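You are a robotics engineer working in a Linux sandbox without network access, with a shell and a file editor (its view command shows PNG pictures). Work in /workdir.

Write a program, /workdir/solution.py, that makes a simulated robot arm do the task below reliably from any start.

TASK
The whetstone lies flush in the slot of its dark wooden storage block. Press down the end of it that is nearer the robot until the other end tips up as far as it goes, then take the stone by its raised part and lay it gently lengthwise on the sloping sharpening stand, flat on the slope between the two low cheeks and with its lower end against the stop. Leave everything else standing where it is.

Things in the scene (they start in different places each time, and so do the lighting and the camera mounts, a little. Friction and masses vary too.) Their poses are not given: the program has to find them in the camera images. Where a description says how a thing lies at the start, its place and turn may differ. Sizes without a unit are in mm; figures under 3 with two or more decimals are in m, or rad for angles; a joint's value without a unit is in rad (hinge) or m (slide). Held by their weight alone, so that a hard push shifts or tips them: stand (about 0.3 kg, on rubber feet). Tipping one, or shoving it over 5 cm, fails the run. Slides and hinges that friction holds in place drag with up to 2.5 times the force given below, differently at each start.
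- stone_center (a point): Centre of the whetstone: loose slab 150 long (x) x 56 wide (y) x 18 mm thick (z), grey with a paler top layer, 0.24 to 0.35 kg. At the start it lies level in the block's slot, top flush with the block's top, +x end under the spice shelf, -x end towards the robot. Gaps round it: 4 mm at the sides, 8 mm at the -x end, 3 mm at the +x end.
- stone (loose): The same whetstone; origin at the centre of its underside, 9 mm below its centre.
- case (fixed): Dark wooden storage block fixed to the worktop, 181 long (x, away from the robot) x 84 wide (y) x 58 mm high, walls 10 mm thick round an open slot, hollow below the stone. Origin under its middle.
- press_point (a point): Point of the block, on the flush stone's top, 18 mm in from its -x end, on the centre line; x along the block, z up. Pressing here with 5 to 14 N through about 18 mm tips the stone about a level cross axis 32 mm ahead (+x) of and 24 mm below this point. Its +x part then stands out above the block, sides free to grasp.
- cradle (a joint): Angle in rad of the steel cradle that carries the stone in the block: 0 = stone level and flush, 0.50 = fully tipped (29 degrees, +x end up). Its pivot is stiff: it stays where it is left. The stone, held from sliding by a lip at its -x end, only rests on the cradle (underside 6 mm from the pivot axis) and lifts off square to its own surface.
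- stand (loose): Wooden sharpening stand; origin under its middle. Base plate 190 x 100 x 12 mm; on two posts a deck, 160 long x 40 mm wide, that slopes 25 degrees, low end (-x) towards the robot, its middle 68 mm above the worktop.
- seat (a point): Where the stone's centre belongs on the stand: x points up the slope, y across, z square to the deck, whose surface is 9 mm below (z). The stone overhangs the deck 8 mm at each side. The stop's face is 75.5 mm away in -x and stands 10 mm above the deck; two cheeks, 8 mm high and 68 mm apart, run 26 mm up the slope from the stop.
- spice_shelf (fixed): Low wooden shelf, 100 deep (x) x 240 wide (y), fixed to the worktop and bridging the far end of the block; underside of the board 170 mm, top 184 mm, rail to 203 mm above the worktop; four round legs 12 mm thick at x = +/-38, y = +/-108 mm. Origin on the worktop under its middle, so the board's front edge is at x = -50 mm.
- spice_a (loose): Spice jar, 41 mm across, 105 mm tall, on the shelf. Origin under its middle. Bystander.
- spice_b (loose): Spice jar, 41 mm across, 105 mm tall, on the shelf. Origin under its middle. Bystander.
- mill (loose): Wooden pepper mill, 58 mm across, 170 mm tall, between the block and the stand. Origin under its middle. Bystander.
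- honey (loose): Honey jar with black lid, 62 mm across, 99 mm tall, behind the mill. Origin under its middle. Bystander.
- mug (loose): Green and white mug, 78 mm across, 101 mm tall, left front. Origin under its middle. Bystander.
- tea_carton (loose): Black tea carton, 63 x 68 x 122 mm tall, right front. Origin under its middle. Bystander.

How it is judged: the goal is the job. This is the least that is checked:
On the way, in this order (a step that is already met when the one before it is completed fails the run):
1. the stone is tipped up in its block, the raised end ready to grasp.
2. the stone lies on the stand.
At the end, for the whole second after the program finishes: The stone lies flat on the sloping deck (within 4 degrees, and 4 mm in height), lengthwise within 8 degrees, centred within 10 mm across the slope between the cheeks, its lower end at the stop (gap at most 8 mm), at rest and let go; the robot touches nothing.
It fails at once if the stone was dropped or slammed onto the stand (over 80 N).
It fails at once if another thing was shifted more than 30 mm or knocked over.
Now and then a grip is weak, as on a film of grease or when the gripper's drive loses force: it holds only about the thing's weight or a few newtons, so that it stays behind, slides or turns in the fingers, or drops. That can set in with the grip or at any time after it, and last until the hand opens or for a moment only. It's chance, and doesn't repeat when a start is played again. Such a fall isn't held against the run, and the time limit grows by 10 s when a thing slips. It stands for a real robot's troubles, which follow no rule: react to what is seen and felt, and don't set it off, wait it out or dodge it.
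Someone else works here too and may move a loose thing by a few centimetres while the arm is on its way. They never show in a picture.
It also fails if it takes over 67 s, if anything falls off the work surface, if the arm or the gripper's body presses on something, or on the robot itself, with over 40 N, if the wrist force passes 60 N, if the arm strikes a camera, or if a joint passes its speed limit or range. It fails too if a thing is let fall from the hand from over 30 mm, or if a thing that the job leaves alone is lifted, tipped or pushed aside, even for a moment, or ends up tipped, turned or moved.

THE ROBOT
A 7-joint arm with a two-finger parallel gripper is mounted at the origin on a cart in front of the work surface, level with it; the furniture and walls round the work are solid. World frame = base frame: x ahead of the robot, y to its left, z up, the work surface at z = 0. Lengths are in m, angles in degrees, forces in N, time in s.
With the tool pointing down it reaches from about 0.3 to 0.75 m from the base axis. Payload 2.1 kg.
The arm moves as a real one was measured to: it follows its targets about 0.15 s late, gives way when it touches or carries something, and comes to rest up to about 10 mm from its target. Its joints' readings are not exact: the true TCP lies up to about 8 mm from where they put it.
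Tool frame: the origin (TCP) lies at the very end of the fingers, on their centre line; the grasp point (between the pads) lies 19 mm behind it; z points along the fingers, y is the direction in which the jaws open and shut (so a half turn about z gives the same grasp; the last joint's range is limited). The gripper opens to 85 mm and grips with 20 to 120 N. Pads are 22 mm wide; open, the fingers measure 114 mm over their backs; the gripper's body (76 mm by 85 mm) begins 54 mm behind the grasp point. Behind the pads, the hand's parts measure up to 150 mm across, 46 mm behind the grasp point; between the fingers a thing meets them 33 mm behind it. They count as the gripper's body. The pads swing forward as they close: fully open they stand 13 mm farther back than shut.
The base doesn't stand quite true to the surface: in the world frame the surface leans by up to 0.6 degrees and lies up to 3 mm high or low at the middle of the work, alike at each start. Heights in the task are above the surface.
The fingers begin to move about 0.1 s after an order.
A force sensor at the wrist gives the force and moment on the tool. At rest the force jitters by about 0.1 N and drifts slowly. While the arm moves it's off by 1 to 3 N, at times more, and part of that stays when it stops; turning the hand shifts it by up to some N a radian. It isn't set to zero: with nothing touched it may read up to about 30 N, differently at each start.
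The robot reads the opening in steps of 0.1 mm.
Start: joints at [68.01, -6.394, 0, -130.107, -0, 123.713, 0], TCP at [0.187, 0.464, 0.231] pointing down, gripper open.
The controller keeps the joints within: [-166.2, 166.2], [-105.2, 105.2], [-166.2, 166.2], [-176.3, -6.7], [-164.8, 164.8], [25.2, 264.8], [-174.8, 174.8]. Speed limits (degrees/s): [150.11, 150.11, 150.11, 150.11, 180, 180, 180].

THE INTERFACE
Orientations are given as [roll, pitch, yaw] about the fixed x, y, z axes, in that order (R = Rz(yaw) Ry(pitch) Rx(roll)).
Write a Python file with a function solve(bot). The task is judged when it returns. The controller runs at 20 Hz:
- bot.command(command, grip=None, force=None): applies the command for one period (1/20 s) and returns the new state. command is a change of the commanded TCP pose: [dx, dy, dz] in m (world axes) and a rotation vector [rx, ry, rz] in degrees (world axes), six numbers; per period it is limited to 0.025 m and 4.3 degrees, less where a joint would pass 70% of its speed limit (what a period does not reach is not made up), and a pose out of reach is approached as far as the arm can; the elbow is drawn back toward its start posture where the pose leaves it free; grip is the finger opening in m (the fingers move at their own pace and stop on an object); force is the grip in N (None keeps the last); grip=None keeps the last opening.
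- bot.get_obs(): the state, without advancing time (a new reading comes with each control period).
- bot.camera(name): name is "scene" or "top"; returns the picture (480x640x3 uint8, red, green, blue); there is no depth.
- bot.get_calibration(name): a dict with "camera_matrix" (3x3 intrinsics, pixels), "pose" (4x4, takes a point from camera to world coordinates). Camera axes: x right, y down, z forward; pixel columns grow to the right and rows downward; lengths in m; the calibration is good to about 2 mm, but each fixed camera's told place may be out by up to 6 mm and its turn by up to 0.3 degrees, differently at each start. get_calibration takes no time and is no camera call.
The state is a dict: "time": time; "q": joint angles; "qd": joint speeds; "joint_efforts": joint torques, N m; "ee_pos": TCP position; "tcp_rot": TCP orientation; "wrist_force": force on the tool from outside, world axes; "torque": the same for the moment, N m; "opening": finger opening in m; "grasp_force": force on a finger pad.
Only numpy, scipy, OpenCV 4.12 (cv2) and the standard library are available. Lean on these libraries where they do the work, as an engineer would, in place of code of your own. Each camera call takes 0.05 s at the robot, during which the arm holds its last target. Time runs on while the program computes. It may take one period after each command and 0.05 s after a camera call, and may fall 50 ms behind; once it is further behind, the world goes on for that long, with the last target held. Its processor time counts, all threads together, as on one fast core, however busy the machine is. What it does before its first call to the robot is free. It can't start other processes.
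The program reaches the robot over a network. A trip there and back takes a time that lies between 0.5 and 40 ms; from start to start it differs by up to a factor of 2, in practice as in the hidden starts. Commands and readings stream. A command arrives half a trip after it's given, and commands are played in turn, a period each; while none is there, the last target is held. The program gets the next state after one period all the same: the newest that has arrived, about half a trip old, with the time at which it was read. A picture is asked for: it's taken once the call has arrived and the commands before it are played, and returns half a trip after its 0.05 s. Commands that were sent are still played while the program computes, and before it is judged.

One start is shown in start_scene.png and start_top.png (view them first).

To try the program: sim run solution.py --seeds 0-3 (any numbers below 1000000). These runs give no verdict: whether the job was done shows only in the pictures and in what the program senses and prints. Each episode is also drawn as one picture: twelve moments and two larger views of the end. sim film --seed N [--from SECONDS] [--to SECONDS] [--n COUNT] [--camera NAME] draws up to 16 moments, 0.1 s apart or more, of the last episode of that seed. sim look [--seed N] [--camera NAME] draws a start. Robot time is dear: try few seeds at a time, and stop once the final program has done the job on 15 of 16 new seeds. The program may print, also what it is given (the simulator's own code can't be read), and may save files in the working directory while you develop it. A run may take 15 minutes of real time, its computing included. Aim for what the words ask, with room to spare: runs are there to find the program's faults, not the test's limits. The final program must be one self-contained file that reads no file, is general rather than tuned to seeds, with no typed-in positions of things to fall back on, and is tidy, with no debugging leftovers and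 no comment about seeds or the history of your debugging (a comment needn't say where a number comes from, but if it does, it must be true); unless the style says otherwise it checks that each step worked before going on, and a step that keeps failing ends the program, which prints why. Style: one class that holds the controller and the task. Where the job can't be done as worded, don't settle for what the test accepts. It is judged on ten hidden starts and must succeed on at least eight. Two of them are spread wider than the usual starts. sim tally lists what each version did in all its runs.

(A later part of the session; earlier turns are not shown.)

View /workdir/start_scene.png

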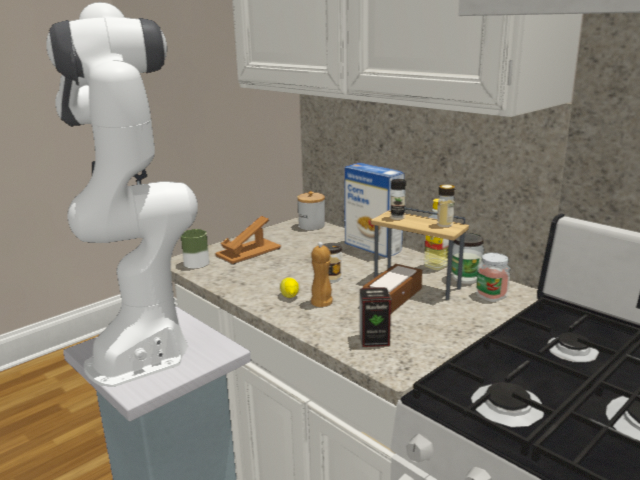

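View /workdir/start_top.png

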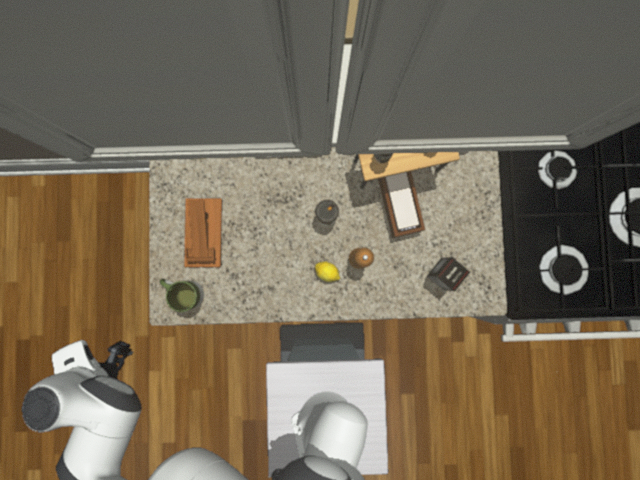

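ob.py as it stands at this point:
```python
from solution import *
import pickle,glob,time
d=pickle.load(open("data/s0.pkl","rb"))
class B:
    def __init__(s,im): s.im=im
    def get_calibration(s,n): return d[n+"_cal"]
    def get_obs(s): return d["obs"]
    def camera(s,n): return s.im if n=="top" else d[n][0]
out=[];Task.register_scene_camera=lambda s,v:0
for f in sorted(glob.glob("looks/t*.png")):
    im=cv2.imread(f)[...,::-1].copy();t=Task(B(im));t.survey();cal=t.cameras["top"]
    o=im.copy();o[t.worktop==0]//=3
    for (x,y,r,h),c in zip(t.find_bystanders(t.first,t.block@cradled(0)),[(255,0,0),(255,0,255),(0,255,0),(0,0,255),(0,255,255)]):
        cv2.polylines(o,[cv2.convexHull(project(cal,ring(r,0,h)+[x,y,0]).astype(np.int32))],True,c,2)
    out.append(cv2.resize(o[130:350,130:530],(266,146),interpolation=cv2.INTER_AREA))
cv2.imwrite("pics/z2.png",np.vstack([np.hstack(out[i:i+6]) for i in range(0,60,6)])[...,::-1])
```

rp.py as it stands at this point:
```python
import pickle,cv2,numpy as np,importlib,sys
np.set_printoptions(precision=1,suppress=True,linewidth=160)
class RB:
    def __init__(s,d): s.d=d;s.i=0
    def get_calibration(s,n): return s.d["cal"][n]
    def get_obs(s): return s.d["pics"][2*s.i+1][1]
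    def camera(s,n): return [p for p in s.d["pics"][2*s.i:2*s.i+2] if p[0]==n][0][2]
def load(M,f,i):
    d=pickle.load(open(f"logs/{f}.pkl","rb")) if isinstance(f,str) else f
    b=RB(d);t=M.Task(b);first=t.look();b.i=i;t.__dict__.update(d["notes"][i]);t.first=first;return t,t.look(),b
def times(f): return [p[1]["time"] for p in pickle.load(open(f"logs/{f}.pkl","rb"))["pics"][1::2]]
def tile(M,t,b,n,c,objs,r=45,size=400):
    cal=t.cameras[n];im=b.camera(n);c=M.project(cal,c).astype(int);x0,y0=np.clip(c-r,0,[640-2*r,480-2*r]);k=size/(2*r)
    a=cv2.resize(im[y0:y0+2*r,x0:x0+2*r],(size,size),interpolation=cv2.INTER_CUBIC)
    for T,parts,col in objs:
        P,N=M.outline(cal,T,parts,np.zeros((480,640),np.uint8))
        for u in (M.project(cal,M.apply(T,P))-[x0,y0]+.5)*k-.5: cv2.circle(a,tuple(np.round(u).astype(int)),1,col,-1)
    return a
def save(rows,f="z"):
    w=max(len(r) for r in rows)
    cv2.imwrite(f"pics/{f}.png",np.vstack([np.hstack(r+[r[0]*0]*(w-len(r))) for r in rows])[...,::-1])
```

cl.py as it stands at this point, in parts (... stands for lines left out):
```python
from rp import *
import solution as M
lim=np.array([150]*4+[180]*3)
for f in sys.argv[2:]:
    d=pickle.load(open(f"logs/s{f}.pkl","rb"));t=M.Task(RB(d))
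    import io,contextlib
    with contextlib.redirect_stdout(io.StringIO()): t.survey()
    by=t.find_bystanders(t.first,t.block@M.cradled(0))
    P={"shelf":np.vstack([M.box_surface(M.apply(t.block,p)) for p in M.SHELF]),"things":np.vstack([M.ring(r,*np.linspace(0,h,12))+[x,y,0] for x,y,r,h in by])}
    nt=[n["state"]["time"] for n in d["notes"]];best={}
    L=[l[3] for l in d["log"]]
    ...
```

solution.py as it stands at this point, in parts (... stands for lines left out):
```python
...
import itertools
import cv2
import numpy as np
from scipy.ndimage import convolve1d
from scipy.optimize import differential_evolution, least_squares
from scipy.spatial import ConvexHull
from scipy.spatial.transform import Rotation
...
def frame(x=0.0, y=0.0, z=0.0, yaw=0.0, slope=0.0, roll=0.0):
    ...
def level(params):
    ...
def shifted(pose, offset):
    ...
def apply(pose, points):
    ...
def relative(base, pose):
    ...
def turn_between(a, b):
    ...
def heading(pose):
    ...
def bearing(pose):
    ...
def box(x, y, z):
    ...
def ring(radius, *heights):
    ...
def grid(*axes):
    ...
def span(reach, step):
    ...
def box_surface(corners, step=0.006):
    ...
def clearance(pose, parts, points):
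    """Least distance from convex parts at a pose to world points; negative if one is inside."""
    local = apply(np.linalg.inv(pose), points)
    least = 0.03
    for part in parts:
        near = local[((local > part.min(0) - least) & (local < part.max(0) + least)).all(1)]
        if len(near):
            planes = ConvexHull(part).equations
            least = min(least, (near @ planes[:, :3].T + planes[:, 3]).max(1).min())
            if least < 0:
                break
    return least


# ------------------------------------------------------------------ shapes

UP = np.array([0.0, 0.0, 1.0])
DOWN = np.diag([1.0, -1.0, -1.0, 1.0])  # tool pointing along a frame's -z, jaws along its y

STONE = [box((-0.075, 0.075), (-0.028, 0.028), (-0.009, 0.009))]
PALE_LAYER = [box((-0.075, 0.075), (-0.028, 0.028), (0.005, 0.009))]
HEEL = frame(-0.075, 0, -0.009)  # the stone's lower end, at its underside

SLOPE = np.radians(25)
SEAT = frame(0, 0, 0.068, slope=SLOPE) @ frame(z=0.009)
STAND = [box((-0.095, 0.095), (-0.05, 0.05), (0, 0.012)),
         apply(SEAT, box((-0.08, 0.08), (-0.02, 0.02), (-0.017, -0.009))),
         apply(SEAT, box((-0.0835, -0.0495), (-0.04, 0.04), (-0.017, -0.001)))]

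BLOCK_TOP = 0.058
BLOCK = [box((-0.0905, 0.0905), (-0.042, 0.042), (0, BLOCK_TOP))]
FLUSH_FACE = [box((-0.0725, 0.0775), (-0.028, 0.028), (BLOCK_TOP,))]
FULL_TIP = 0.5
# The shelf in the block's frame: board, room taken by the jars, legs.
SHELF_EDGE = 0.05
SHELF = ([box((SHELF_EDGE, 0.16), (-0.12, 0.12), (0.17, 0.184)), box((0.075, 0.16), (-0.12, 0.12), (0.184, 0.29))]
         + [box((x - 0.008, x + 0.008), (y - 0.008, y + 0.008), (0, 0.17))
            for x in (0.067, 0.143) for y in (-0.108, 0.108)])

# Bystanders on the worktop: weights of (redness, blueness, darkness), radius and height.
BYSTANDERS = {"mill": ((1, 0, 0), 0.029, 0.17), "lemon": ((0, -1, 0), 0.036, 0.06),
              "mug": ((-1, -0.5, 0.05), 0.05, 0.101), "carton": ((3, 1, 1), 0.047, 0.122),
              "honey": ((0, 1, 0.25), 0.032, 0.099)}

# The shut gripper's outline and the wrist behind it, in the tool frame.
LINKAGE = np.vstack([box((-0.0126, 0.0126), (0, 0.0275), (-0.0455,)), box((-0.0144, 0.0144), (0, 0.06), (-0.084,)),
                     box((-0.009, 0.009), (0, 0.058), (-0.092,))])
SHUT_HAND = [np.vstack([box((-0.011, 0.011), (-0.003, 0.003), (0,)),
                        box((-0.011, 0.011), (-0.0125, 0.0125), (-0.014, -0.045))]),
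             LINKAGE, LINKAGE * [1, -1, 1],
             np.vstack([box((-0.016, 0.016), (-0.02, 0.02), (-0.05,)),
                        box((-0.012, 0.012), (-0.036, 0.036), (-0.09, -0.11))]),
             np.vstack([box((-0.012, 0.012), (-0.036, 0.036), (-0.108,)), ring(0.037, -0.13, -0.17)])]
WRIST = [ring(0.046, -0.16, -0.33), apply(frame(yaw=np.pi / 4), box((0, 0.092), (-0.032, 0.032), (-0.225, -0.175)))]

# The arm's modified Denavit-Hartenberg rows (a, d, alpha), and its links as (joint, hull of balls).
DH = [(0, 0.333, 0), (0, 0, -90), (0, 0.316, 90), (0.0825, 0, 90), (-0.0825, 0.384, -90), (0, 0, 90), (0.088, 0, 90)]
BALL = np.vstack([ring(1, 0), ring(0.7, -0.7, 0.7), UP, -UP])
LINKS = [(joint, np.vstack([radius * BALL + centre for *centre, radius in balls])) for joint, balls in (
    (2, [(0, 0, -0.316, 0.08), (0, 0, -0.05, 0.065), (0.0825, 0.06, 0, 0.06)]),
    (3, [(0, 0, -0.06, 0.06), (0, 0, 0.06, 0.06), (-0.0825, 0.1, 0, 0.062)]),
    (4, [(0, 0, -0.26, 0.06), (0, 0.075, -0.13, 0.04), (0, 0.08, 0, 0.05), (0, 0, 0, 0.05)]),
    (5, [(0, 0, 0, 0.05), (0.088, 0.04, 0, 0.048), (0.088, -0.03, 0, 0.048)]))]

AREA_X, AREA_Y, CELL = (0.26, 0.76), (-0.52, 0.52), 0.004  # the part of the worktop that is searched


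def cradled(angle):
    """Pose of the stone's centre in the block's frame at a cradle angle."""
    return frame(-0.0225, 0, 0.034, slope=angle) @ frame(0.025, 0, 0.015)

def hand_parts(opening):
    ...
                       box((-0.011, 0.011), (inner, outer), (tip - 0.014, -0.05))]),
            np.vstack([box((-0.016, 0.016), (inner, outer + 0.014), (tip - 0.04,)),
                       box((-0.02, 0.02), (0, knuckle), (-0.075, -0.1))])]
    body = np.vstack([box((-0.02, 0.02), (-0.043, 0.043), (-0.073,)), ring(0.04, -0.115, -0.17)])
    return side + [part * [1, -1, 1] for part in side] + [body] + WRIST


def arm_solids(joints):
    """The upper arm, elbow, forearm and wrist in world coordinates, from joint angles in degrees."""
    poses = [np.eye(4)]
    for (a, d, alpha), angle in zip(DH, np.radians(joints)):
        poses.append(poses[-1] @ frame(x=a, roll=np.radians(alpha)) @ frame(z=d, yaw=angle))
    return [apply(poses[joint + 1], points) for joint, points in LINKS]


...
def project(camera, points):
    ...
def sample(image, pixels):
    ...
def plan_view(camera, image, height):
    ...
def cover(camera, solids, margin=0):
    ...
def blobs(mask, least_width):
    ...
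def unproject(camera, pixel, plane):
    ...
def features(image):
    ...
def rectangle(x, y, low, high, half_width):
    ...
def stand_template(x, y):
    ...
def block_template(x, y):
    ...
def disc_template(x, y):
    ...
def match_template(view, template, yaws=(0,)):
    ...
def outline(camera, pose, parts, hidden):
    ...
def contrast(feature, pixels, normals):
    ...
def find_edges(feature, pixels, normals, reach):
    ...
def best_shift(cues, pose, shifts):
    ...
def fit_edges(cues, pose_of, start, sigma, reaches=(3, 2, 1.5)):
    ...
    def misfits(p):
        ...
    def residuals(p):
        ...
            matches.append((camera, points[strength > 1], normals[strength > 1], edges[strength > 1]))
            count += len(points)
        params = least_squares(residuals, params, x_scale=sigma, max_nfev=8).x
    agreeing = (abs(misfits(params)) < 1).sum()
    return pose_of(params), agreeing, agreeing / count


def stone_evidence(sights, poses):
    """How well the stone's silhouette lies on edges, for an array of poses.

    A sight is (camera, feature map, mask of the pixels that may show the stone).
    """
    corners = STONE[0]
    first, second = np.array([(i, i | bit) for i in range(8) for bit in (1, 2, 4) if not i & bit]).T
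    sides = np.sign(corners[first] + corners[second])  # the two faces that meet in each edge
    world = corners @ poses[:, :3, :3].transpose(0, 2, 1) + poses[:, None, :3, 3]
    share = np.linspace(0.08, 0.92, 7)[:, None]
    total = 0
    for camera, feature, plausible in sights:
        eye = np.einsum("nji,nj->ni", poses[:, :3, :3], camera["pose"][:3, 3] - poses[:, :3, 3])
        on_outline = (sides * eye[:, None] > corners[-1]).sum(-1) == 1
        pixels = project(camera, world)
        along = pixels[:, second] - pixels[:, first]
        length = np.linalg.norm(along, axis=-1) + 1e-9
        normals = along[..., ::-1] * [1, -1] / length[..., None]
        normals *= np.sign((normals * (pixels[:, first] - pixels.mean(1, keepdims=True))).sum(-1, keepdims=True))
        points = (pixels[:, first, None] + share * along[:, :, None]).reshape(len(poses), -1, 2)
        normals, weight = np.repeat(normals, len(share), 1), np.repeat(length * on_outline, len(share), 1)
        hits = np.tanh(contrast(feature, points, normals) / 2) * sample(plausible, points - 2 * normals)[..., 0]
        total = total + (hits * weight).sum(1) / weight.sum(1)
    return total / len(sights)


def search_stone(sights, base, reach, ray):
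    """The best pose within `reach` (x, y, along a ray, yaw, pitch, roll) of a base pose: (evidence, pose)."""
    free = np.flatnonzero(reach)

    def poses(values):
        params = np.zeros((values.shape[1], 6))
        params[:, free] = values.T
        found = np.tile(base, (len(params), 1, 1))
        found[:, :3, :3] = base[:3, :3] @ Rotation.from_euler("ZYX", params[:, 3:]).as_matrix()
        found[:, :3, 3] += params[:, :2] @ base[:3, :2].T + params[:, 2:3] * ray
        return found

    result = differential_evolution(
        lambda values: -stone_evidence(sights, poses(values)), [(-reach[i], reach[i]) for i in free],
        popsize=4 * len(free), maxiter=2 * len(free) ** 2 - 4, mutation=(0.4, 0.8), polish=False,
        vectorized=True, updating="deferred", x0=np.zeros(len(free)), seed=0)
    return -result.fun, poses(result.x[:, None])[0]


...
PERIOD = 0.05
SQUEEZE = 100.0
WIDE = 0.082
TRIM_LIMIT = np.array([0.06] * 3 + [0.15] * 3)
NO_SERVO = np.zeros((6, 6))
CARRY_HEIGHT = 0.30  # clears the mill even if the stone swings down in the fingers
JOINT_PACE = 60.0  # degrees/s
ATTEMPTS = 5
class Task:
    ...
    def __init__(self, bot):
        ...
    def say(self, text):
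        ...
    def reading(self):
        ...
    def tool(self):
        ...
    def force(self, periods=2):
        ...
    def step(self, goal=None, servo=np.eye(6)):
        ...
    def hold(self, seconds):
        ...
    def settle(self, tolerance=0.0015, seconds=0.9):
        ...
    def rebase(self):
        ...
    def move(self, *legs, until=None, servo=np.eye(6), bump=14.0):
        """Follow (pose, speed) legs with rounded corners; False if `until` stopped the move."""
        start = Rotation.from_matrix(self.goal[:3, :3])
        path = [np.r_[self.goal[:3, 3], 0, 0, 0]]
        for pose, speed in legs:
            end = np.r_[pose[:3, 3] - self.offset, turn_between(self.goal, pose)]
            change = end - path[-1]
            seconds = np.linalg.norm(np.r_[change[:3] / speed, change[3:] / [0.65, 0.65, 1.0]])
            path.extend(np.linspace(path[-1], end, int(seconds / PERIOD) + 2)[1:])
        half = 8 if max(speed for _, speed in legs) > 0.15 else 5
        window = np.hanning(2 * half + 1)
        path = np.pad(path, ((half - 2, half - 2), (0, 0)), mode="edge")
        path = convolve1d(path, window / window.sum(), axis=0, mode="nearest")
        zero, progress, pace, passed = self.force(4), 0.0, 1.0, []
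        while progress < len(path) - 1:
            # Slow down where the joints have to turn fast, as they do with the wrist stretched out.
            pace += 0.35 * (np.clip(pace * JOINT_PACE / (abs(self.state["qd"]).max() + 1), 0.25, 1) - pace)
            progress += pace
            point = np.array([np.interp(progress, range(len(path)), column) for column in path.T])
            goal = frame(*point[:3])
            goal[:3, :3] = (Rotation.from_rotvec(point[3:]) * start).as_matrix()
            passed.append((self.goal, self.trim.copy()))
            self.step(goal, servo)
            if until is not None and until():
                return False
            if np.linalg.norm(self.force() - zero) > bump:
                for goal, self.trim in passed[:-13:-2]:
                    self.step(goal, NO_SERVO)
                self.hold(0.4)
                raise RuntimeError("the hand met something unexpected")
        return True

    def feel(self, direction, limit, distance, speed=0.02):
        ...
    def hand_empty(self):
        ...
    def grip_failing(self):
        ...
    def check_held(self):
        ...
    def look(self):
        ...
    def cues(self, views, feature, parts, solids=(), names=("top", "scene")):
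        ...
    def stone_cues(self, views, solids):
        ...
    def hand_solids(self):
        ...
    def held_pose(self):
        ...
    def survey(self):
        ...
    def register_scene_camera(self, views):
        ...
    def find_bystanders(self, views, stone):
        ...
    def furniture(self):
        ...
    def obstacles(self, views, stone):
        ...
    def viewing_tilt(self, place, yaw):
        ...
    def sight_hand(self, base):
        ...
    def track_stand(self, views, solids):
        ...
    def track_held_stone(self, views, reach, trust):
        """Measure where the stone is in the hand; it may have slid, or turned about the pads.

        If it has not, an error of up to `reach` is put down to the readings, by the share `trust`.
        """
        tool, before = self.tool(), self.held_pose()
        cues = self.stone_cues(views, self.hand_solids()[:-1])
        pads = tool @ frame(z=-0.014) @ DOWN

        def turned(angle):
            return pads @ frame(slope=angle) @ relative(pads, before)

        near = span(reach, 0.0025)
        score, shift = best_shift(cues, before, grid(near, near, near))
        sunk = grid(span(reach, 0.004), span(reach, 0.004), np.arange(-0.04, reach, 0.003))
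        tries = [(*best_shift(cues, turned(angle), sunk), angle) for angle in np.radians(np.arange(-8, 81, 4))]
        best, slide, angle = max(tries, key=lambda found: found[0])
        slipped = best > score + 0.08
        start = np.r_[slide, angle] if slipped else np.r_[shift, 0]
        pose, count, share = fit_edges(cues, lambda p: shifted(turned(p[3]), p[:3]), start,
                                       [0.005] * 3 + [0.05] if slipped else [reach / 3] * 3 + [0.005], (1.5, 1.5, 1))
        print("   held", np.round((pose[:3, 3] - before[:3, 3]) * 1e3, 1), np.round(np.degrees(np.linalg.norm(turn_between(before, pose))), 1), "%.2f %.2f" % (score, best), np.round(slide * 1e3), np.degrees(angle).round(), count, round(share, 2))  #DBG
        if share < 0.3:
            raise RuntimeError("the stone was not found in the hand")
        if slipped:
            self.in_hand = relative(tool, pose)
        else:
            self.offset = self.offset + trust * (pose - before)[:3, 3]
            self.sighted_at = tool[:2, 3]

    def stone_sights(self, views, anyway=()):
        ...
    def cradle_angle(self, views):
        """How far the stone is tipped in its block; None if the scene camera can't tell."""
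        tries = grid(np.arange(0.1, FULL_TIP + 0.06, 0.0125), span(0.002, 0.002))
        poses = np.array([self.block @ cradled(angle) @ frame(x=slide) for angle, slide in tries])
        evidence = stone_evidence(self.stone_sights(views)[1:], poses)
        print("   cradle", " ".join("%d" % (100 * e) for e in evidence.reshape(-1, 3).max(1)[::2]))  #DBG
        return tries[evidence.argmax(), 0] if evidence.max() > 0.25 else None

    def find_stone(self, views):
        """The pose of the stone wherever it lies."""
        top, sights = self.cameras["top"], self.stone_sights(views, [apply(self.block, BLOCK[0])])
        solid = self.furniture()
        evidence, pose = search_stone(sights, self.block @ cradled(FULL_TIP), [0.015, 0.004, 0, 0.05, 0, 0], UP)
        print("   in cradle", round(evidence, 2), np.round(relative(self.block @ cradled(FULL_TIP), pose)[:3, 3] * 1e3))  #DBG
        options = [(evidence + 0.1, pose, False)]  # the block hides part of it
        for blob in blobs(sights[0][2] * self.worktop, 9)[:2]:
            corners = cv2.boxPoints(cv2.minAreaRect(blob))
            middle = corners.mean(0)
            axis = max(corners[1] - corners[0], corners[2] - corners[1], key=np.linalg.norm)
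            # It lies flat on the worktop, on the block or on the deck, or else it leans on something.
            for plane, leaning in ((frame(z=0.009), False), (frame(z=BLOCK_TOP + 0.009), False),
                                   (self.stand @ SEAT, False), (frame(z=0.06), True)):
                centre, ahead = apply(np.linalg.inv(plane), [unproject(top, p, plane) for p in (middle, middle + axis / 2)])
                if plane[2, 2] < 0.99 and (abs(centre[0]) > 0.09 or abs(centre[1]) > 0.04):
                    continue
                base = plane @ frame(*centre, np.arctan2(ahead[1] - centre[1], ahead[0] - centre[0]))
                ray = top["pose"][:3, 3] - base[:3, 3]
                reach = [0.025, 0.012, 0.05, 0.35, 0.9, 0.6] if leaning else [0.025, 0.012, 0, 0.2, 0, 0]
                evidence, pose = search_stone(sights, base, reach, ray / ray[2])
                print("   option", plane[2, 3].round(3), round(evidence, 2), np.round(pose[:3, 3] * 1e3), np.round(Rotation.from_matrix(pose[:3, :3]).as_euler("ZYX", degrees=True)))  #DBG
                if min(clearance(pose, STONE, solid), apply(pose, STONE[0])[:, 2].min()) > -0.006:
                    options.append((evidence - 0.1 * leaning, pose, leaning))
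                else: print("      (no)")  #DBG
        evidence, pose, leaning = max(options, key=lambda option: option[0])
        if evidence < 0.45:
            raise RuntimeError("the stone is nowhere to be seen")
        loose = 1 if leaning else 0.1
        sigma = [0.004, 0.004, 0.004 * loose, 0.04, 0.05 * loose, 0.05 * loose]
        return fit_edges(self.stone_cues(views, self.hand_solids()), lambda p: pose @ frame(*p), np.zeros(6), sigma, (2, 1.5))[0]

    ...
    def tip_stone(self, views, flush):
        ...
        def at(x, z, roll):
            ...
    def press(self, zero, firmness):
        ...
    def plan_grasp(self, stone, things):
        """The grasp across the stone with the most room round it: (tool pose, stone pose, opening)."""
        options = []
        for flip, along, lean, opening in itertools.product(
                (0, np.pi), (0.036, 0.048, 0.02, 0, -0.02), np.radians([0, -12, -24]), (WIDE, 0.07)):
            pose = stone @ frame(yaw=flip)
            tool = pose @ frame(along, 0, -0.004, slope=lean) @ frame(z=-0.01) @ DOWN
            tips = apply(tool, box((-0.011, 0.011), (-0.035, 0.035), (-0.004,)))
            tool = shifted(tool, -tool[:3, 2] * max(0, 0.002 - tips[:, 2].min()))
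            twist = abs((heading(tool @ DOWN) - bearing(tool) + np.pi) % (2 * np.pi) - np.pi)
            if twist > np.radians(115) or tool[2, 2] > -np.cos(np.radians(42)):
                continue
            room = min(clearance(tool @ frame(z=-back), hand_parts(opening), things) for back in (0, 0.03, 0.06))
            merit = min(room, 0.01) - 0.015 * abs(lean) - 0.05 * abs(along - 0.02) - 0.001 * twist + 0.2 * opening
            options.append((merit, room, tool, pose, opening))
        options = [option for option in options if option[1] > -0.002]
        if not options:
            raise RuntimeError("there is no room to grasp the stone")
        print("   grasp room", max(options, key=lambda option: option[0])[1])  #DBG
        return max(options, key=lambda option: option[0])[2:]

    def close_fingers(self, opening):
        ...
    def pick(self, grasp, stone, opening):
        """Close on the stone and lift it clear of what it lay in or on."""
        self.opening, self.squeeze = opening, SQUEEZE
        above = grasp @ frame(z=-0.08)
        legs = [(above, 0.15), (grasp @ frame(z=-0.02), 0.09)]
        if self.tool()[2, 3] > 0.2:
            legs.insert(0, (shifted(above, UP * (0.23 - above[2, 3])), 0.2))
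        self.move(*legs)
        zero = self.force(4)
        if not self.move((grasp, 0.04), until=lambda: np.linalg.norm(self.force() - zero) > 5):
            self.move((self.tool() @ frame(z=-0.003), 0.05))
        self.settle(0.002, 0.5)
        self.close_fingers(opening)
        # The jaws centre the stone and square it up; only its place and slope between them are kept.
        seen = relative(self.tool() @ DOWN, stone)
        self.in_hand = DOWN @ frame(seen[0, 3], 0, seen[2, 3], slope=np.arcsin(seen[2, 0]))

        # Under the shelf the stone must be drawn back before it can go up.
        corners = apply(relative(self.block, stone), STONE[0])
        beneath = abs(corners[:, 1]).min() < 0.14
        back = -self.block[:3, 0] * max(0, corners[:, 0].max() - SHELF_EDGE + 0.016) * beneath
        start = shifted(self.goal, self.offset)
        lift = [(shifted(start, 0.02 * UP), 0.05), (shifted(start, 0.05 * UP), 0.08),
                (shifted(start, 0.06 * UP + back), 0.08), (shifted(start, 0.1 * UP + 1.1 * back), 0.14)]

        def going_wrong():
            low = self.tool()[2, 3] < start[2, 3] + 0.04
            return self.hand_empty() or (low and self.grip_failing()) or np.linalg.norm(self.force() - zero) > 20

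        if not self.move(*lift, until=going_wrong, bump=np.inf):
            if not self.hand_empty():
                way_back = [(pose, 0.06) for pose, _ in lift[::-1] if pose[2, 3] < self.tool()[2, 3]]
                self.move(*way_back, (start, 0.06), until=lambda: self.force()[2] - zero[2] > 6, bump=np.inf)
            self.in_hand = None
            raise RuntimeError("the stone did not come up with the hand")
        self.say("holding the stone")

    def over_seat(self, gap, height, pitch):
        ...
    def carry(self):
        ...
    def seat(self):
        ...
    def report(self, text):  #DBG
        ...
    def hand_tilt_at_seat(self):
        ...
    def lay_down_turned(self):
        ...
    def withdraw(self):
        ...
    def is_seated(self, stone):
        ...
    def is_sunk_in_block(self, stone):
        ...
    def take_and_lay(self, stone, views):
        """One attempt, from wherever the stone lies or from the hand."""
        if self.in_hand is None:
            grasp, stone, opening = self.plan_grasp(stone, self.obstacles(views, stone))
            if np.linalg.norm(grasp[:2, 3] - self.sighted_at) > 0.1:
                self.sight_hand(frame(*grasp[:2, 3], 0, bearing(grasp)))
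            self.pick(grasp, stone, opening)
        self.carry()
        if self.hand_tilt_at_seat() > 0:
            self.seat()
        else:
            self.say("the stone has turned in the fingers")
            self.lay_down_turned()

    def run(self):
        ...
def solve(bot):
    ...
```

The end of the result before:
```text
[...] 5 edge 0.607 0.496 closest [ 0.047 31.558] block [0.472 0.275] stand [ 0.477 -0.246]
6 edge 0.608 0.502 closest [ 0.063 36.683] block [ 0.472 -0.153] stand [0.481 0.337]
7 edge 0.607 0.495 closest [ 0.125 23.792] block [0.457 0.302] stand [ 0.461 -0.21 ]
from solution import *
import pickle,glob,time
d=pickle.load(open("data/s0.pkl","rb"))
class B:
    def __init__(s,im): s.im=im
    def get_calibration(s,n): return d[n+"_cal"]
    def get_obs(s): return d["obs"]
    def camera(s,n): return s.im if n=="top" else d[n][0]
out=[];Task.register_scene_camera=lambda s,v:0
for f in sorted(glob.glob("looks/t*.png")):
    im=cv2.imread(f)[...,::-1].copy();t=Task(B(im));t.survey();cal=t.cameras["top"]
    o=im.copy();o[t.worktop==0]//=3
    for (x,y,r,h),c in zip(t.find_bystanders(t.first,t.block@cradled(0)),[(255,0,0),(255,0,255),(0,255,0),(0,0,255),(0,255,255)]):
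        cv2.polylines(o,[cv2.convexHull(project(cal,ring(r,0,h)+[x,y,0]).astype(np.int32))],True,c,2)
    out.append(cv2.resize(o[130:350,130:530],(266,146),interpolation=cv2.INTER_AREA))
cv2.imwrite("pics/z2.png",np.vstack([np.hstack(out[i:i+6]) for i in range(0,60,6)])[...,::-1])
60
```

```bash
cd /workdir && cat > t11.py <<'E'
from rp import *
import solution as M
print(np.round(times("s1"),1))
rows=[]
for i in (3,4,5):
    t,v,b=load(M,"s1",i)
    if i==3:
        st=t.find_stone(v);print(st)
    else: st=t.held_pose() if t.in_hand is not None else st
    rows.append([tile(M,t,b,n,st[:3,3],o,r=45,size=330) for n in("top","scene") for o in ([],[(st,M.STONE,(255,0,0))])])
save(rows)
o=t.state
T=t.reading();print([ (M.apply(np.linalg.inv(T),s).min(0)*1e3,M.apply(np.linalg.inv(T),s).max(0)*1e3) for s in M.arm_solids(o["q"])[3:]])
E
python3 t11.py; cat > dist.py <<'E'
exec(open("ob.py").read().split("out=[]")[0]);Task.register_scene_camera=lambda s,v:0
R=[]
for f in sorted(glob.glob("looks/t*.png")):
    im=cv2.imread(f)[...,::-1].copy();t=Task(B(im));t.survey();R.append([*t.block[:2,3],np.degrees(heading(t.block)),*t.stand[:2,3],np.degrees(heading(t.stand))])
R=np.array(R);np.set_printoptions(precision=2,suppress=True);print(np.percentile(R,[0,10,50,90,100],axis=0));print([(100+i,*R[i].round(2)) for i in np.argsort(-R[:,0])[:4]])
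E
python3 dist.py
```

View /workdir/pics/z.png

```text
[ 0.1  3.6 11.2 21.8 34.3 41.4 46.3]
   in cradle 0.66 [ 4. -2.  0.]
[[  0.43  -0.29 -42.18   0.45  -0.32 -12.16]
 [  0.45  -0.23 -22.66   0.46  -0.27  -9.5 ]
 [  0.5   -0.12  -1.72   0.5    0.14   1.65]
 [  0.59   0.28  21.77   0.57   0.31  11.94]
 [  0.61   0.36  38.48   0.61   0.35  14.83]]
[(np.int64(122), np.float64(0.61), np.float64(-0.16), np.float64(-17.8), np.float64(0.57), np.float64(0.31), np.float64(-10.75)), (np.int64(105), np.float64(0.6), np.float64(-0.05), np.float64(1.13), np.float64(0.51), np.float64(0.17), np.float64(2.96)), (np.int64(104), np.float64(0.6), np.float64(-0.14), np.float64(-9.9), np.float64(0.58), np.float64(0.2), np.float64(-1.93)), (np.int64(117), np.float64(0.6), np.float64(-0.18), np.float64(-12.87), np.float64(0.6), np.float64(0.18), np.float64(-4.78))]
Traceback (most recent call last):
  File "/workdir/t11.py", line 8, in <module>
    st=t.find_stone(v);print(st)
  File "/workdir/solution.py", line 748, in find_stone
    for blob in blobs(sights[0][2] * self.worktop, 9)[:2]:
                      ~~~~~~~~~~~~~^~~~~~~~~~~~~~
TypeError: unsupported operand type(s) for *: 'float' and 'NoneType'
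```

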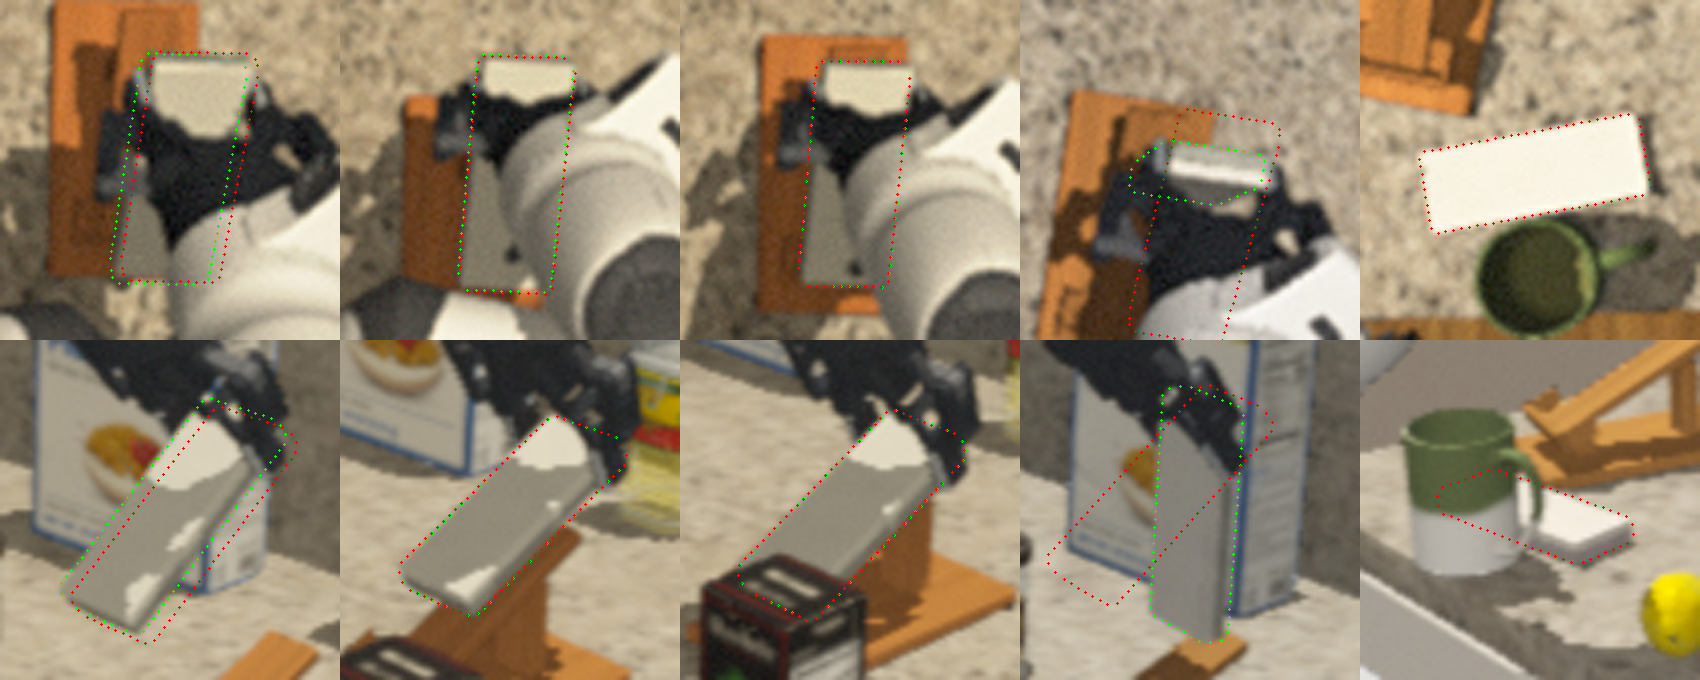

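```bash
cd /workdir && sed -i 's/t=M.Task(b);first=t.look();/t=M.Task(b);t.survey();first=t.first;/' rp.py && python3 t11.py
```

View /workdir/pics/z.png

```text
[ 0.1  3.6 11.2 21.8 34.3 41.4 46.3]
   in cradle 0.66 [ 4. -2.  0.]
   option 0.009 0.5 [456. 334.   9.] [-165.    0.    0.]
   option 0.067 0.81 [454. 320.  67.] [-163.    0.    0.]
   option 0.06 0.83 [454. 320.  66.] [-165.   10.   18.]
[[-1.   0.3  0.   0.5]
 [-0.3 -1.  -0.   0.3]
 [-0.  -0.   1.   0.1]
 [ 0.   0.   0.   1. ]]
[(array([-132.6,  -72.4, -368.4]), array([  46.1,   46.1, -202.4]))]
```

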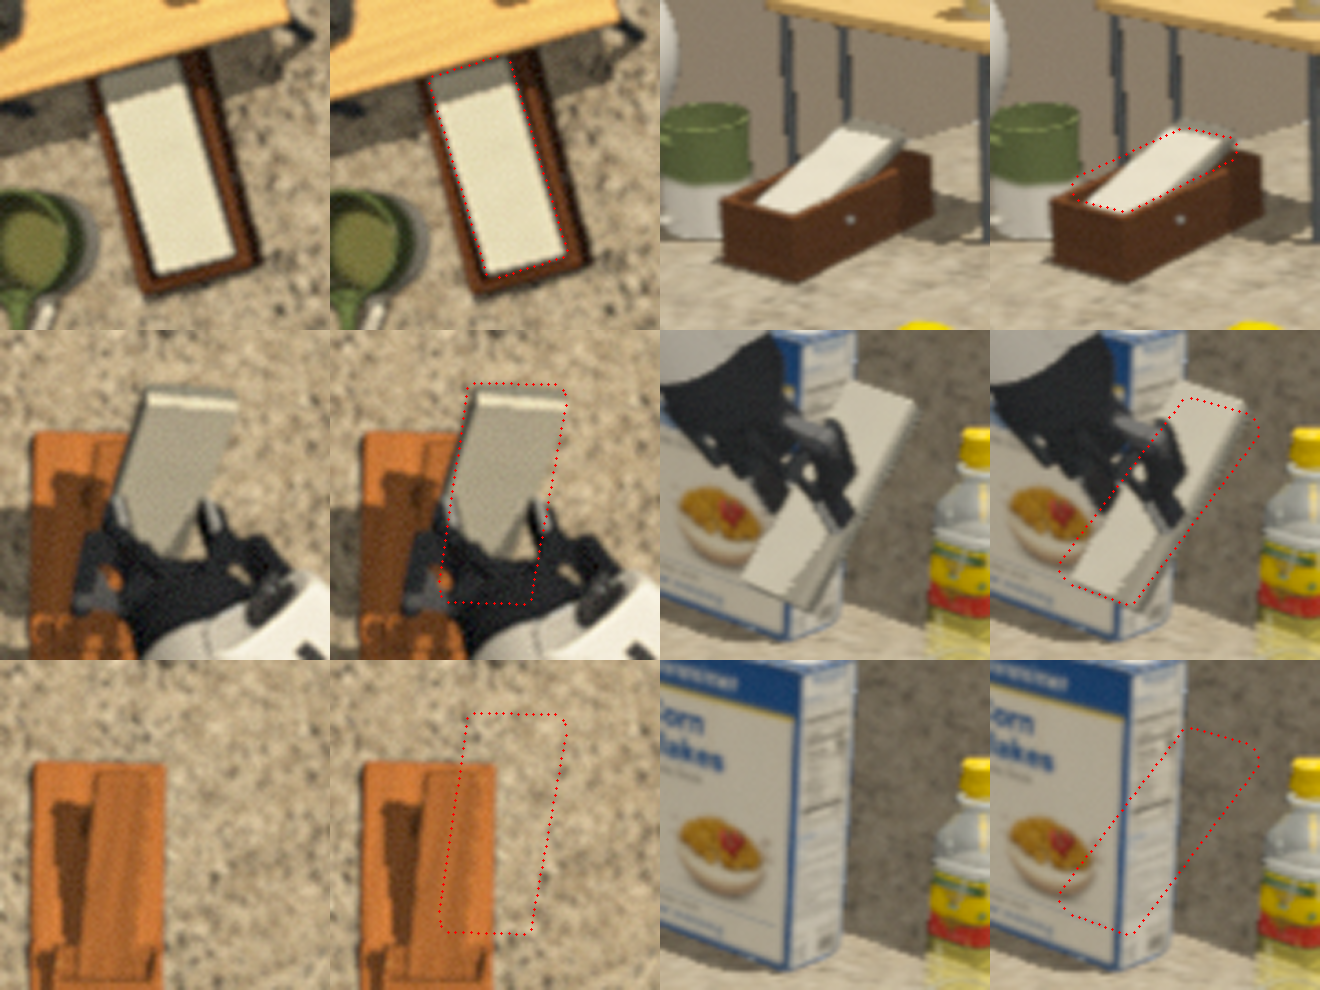

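```bash
cd /workdir && cp solution.py v1.py && cat > p.py <<'E'
from ed import *
rep('''AREA_X, AREA_Y, CELL =''','''# The room's wall cabinets overhang the worktop: x of their doors and z of their underside, less a margin.
CABINET_X, CABINET_Z = 0.585, 0.475

AREA_X, AREA_Y, CELL =''')
rep("WRIST = [ring(0.046, -0.16, -0.33),","WRIST = [ring(0.046, -0.16, -0.365),")
rep('''def arm_solids(joints):''','''def overreach(tool):
    """How far the wrist is past a boundary that runs down the cabinet doors and slants in beneath them."""
    x, _, z = apply(tool, np.vstack(WRIST)).T
    return max(0, (x - CABINET_X + np.minimum(z - CABINET_Z, 0)).max())


def ducked(tool):
    """The tool pose, leant back about the TCP as far as the cabinets require."""
    tool = tool.copy()
    for _ in range(4):
        tool[:3, :3] = frame(slope=overreach(tool) / 0.4)[:3, :3] @ tool[:3, :3]
    return tool


def arm_solids(joints):''')
rep("            self.step(goal, servo)\n            if until","            self.step(ducked(goal), servo)\n            if until")
rep("slipped = best > score + 0.08","slipped = best > score + (0.03 if abs(angle) > 0.1 else 0.08)")
rep('''evidence, pose = search_stone(sights, self.block @ cradled(FULL_TIP), [0.015, 0.004, 0, 0.05, 0, 0], UP)
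''','''in_slot = [search_stone(sights, self.block @ cradled(FULL_TIP), [0.015, 0.004, 0, 0.05, 0, 0], UP),
                   search_stone(sights, self.block @ cradled(0.2), [0.015, 0.004, 0.01, 0, 0.22, 0], UP)]
''')
between('        print("   in cradle"','        for blob in','''        for evidence, pose in in_slot: print("   in cradle", round(evidence, 2), np.round(relative(self.block, pose)[:3, 3] * 1e3), np.degrees(np.arcsin(pose[2, 0])).round())  #DBG
        options = [(evidence + 0.1, pose, False) for evidence, pose in in_slot]  # the block hides part of it
''')
rep("if twist > np.radians(115) or tool[2, 2] > -np.cos(np.radians(42)):","if twist > np.radians(115) or tool[2, 2] > -np.cos(np.radians(42)) or overreach(tool @ frame(z=-0.03)):")
rep("for back in (0, 0.03, 0.06))","for back in (0, 0.03, 0.06, 0.11))")
rep('''        above = grasp @ frame(z=-0.08)
        legs = [(above, 0.15), (grasp @ frame(z=-0.02), 0.09)]
        if self.tool()[2, 3] > 0.2:
            legs.insert(0, (shifted(above, UP * (0.23 - above[2, 3])), 0.2))
''','''        legs = [(grasp @ frame(z=-0.08), 0.15), (grasp @ frame(z=-0.02), 0.09)]
        if self.tool()[2, 3] > 0.2:
            legs.insert(0, (grasp @ frame(z=(0.22 - grasp[2, 3]) / grasp[2, 2]), 0.2))
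''')
rep('''                self.sight_hand(frame(*grasp[:2, 3], 0, bearing(grasp)))
''','''                x, y, _ = relative(self.block, grasp)[:3, 3]
                short_of_shelf = shifted(grasp, -self.block[:3, 0] * max(x + 0.01, 0) * (abs(y) < 0.22))
                self.sight_hand(frame(*short_of_shelf[:2, 3], 0, bearing(grasp)))
''')
done()
E
cat ed.py; python3 p.py && python3 t11.py && cat > t12.py <<'E'
from rp import *
import solution as M,io,contextlib
for f in range(8):
    d=pickle.load(open(f"logs/s{f}.pkl","rb"))
    for i,n in enumerate(d["notes"]):
        if i==2 or n["in_hand"] is not None:
            t,v,b=load(M,d,i);print(f,i,end="")
            try:
                if i==2:
                    s=io.StringIO()
                    with contextlib.redirect_stdout(s): p=t.find_stone(v)
                    print(s.getvalue().split("option")[0].replace("\n",""),"->",M.relative(t.block,p)[:3,3]*1e3,np.degrees(np.arcsin(p[2,0])).round())
                else: t.track_held_stone(v,.0175 if t.tool()[2,3]>.2 else .005,1)
            except RuntimeError as e: print(e)
E
python3 t12.py
```

View /workdir/pics/z.png

```text
s=open("solution.py").read()
def rep(a,b):
    global s
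    assert s.count(a)==1,a
    s=s.replace(a,b)
def between(a,b,new):
    global s
    i=s.index(a);j=s.index(b,i);s=s[:i]+new+s[j:]
def done(): open("solution.py","w").write(s)
[ 0.1  3.6 11.2 21.8 34.3 41.4 46.3]
   in cradle 0.66 [-4. -2. 61.] 29.0
   in cradle 0.79 [-4. -2. 63.] 1.0
   option 0.009 0.5 [456. 334.   9.] [-165.    0.    0.]
   option 0.067 0.81 [454. 320.  67.] [-163.    0.    0.]
   option 0.06 0.83 [454. 320.  66.] [-165.   10.   18.]
[[ 1.  -0.3 -0.   0.5]
 [ 0.3  1.  -0.   0.3]
 [ 0.  -0.   1.   0.1]
 [ 0.   0.   0.   1. ]]
[(array([-132.6,  -72.4, -368.4]), array([  46.1,   46.1, -202.4]))]
0 2   in cradle 0.5 [-10.   3.  58.] 29.0   in cradle 0.48 [-11.  -1.  62.] 24.0    -> [-8.8  0.6 58.9] 29.0
0 4   held [ 4.9 -0.7 -1.8] 0.1 0.76 0.76 [ 4.  0. -4.] 0.0 83 0.81
0 5   held [-0.  -4.7  2.2] 0.1 0.85 0.82 [ 0. -4. -4.] -4.0 86 0.86
0 6   held [ 0.9 -1.5  1.9] 0.1 0.85 0.85 [ 0. -4.  2.] 0.0 84 0.8
1 2the stone is nowhere to be seen
1 4   held [6.9 2.4 1.1] 12.4 0.57 0.64 [ 8.  4. -4.] 12.0 111 0.65
2 2   in cradle 0.49 [-11.   3.  58.] 29.0   in cradle 0.49 [-11.  -1.  62.] 24.0    -> [-8.3  2.  58.9] 29.0
2 5   held [ 0.6 -0.1 -9.7] 0.2 0.69 0.73 [ 0.  4. -7.] 4.0 81 0.67
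2 6   held [ 5.2 -1.1  1. ] 0.2 0.82 0.85 [0. 0. 2.] 4.0 60 0.68
2 7   held [-2.3 -5.   2.5] 0.1 0.91 0.90 [ 4.  4. -1.] 0.0 58 0.62
3 2the stone is nowhere to be seen
3 3   held [ 34.6   0.1 -21.3] 50.9 0.45 0.77 [ 8.  8. -7.] 52.0 82 0.81
3 6   held [ 0.1 -0.4  1. ] 0.0 0.76 0.75 [ 0.  0. -1.] 0.0 95 0.72
3 7   held [ 0.2 -0.3 -1.2] 0.1 0.87 0.87 [ 0.  0. -4.] 0.0 112 0.92
3 8   held [ 0.6 -0.4 -0.5] 0.1 0.92 0.92 [ 0.  0. -4.] 0.0 95 0.79
4 2the stone is nowhere to be seen
4 3   held [ 3.8 -1.3 -3.8] 0.1 0.67 0.68 [ 4. -4. -7.] -4.0 88 0.78
5 2the stone is nowhere to be seen
5 3   held [ 36.9   2.3 -17.4] 58.9 0.32 0.80 [ 4.  8. -4.] 60.0 74 0.77
5 6   held [-3.2  1.   1.7] 0.1 0.76 0.77 [ 0.  0. -1.] -4.0 97 0.68
5 7   held [ 2.3 -1.5 -0.6] 0.0 0.89 0.87 [ 4.  0. -4.] 0.0 120 0.93
5 8   held [ 3.4  0.3 -0.7] 0.1 0.91 0.89 [ 4.  0. -1.] 0.0 107 0.83
6 2the stone is nowhere to be seen
6 5   held [ 4.2  2.6 -5. ] 0.2 0.67 0.63 [ 4.  0. -1.] 4.0 99 0.78
6 6   held [-1.5 -2.  -0.1] 0.2 0.70 0.70 [0. 0. 2.] 4.0 103 0.84
6 7   held [ 2.7 -0.5 -0.6] 0.2 0.70 0.70 [ 4.  0. -1.] 4.0 68 0.59
7 2the stone is nowhere to be seen
7 3   held [-2.1  8.6  2.3] 0.0 0.80 0.74 [-4.  8.  2.] 0.0 120 0.9
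7 4   held [-2.  -4.9 -1.4] 0.1 0.88 0.89 [ 0. -4.  2.] 4.0 83 0.77
```

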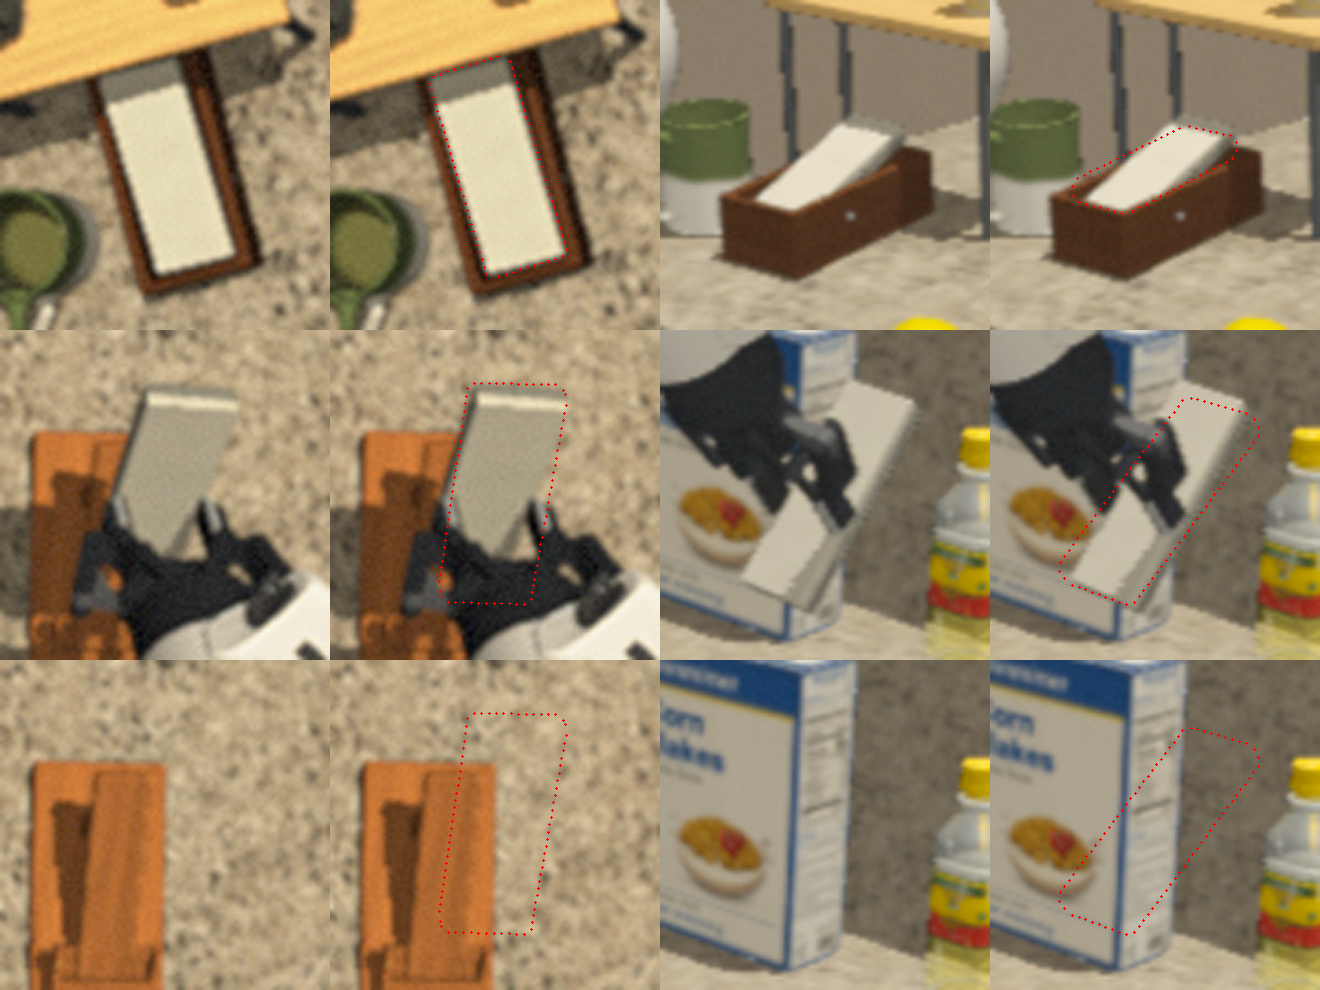

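```bash
cd /workdir && cp solution.py v2.py && cat > p.py <<'E'
from ed import *
rep('''def stone_evidence(sights, poses):
    """How well the stone's silhouette lies on edges, for an array of poses.
''','''def box_evidence(sights, poses, corners):
    """How well the silhouette of a box() lies on edges, for an array of poses.
''')
rep('''    corners = STONE[0]
    first, second''','''    poses, corners = poses @ frame(*corners.mean(0)), corners - corners.mean(0)
    first, second''')
rep('''def search_stone(''','''def stone_evidence(sights, poses):
    """Evidence for poses of the stone: its silhouette and, in the side view, the edge of its pale top."""
    return (2 * box_evidence(sights, poses, STONE[0]) + box_evidence(sights[1:], poses, PALE_LAYER[0])) / 3


def search_stone(''')
rep("evidence = stone_evidence(self.stone_sights(views)[1:], poses)","evidence = box_evidence(self.stone_sights(views)[1:], poses, STONE[0])")
done()
E
python3 p.py; cat > t13.py <<'E'
from rp import *
import solution as M,io,contextlib,time
rows=[[],[]]
for f in range(8):
    d=pickle.load(open(f"logs/s{f}.pkl","rb"))
    for i,n in enumerate(d["notes"]):
        if i and n["in_hand"] is None and n["state"]["ee_pos"][0]<.3:
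            t,v,b=load(M,d,i);s=io.StringIO();t0=time.process_time()
            with contextlib.redirect_stdout(s): p=t.find_stone(v);ok=t.is_seated(p)
            print(f,i,"%.2fs"%(time.process_time()-t0),ok,t.is_sunk_in_block(p),p[:3,3]*1e3,M.Rotation.from_matrix(p[:3,:3]).as_euler("ZYX",degrees=True),"|"," ".join(l.split()[2]+("x" if 0 else "") for l in s.getvalue().splitlines() if "option" in l or "cradle" in l), s.getvalue().splitlines()[-1])
            if not ok:
                for r,nm in zip(rows,("top","scene")): r.append(tile(M,t,b,nm,p[:3,3],[(p,M.STONE,(255,0,0))],size=270))
save(rows)
E
python3 t13.py
```

View /workdir/pics/z.png

```text
0 3 0.64s False False [ 442.7 -182.    58.7] [ -3.9 -28.5   0.1] | 0.73 0.72 0.41 0.48 0.66    seated? [ -95.7 -423.2   21.1] [ -23.3 -446.6   31. ] 5.6
0 7 1.15s True False [493.2 259.   76.7] [-173.8   25.    -0.1] | 0.22 0.38 0.35 0.53 0.95 0.97 0.31 0.37 0.52    seated? [ 0.5 -2.5  0.6] [75.  -3.1  0.5] 0.1
1 3 0.70s False False [455.1 320.2  61.2] [ 14.  -11.7   0.2] | 0.56 0.77 0.33 0.7 0.78    seated? [-62.8 555.5  31.1] [  2.1 597.4  -0.7] 14.2
1 5 1.24s False False [ 558.4 -153.9    8.6] [-177.8    0.     0.1] | 0.22 0.34 0.68 0.3 0.73 0.19 0.32 0.55    seated? [ 31.5 102.4 -54. ] [  91.5  114.4 -117.1] 25.0
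2 3 1.12s False False [361.8 259.8   9.2] [-81.3   0.    0. ] | 0.23 0.37 0.73 0.35 0.74 0.25 0.36 0.48    seated? [-84.6 -32.2   0.8] [-109.7 -171.5  -22.8] 25.0
2 8 1.22s True False [501.5 333.9  76.7] [-12.2 -25.1  -0.5] | 0.23 0.37 0.33 0.57 0.96 0.97 0.25 0.36 0.48    seated? [ 1.2 -2.5  0.1] [75.7 -0.6  0.4] 0.2
3 4 1.61s False False [ 517.4 -200.    86.6] [ -7.9 -25.2  -0.9] | 0.22 0.34 0.36 0.54 0.93 0.94 0.16 0.34 0.46    seated? [24.5 -7.   0.1] [99.  -3.2  0.6] 0.3
3 9 1.04s True False [ 496.4 -191.8   77.1] [ -9.9 -25.   -0. ] | 0.22 0.35 0.33 0.52 0.93 0.95 0.16 0.33 0.47    seated? [1.3 0.1 0.7] [75.8 -0.8  0.6] 0.2
4 4 1.12s True False [571.1 182.3  76.6] [ -9.7 -25.1  -0.1] | 0.23 0.31 0.33 0.52 0.92 0.93 0.22 0.34 0.46    seated? [ 0.8 -4.6  0.3] [75.3 -4.1  0.4] 0.1
5 4 1.08s False False [ 494.2 -256.8   85.9] [ -9.1 -25.1  -1.8] | 0.24 0.36 0.33 0.52 0.93 0.95 0.2 0.39 0.6    seated? [ 22.9 -11.1   0.1] [97.1 -1.9  0.7] 0.2
5 9 1.37s True False [ 472.3 -244.6   76.8] [-12.8 -24.8  -0.3] | 0.24 0.36 0.36 0.49 0.96 0.97 0.19 0.42 0.57    seated? [-0.1 -0.4  1.2] [74.4  0.5  0.6] 0.3
6 3 1.11s False False [451.8 100.4   9.1] [-14.4  -0.   -0.1] | 0.2 0.29 0.81 0.25 0.8 0.17 0.3 0.46    seated? [ -25.3 -223.6  -27. ] [  33.3 -248.5  -89.4] 25.0
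6 8 1.31s True False [476.  333.5  76.1] [177.6  25.    1.1] | 0.2 0.29 0.32 0.54 0.85 0.86 0.16 0.31 0.45    seated? [ 0.1 -6.2  0.1] [74.5 -0.9  0.2] 0.2
7 5 1.10s True False [ 452.  -204.7   75.7] [-171.3   24.9    0. ] | 0.24 0.36 0.37 0.48 0.88 0.93 0.18 0.38 0.58    seated? [-3.6  7.   1.5] [70.9  7.   1.3] 0.1
```

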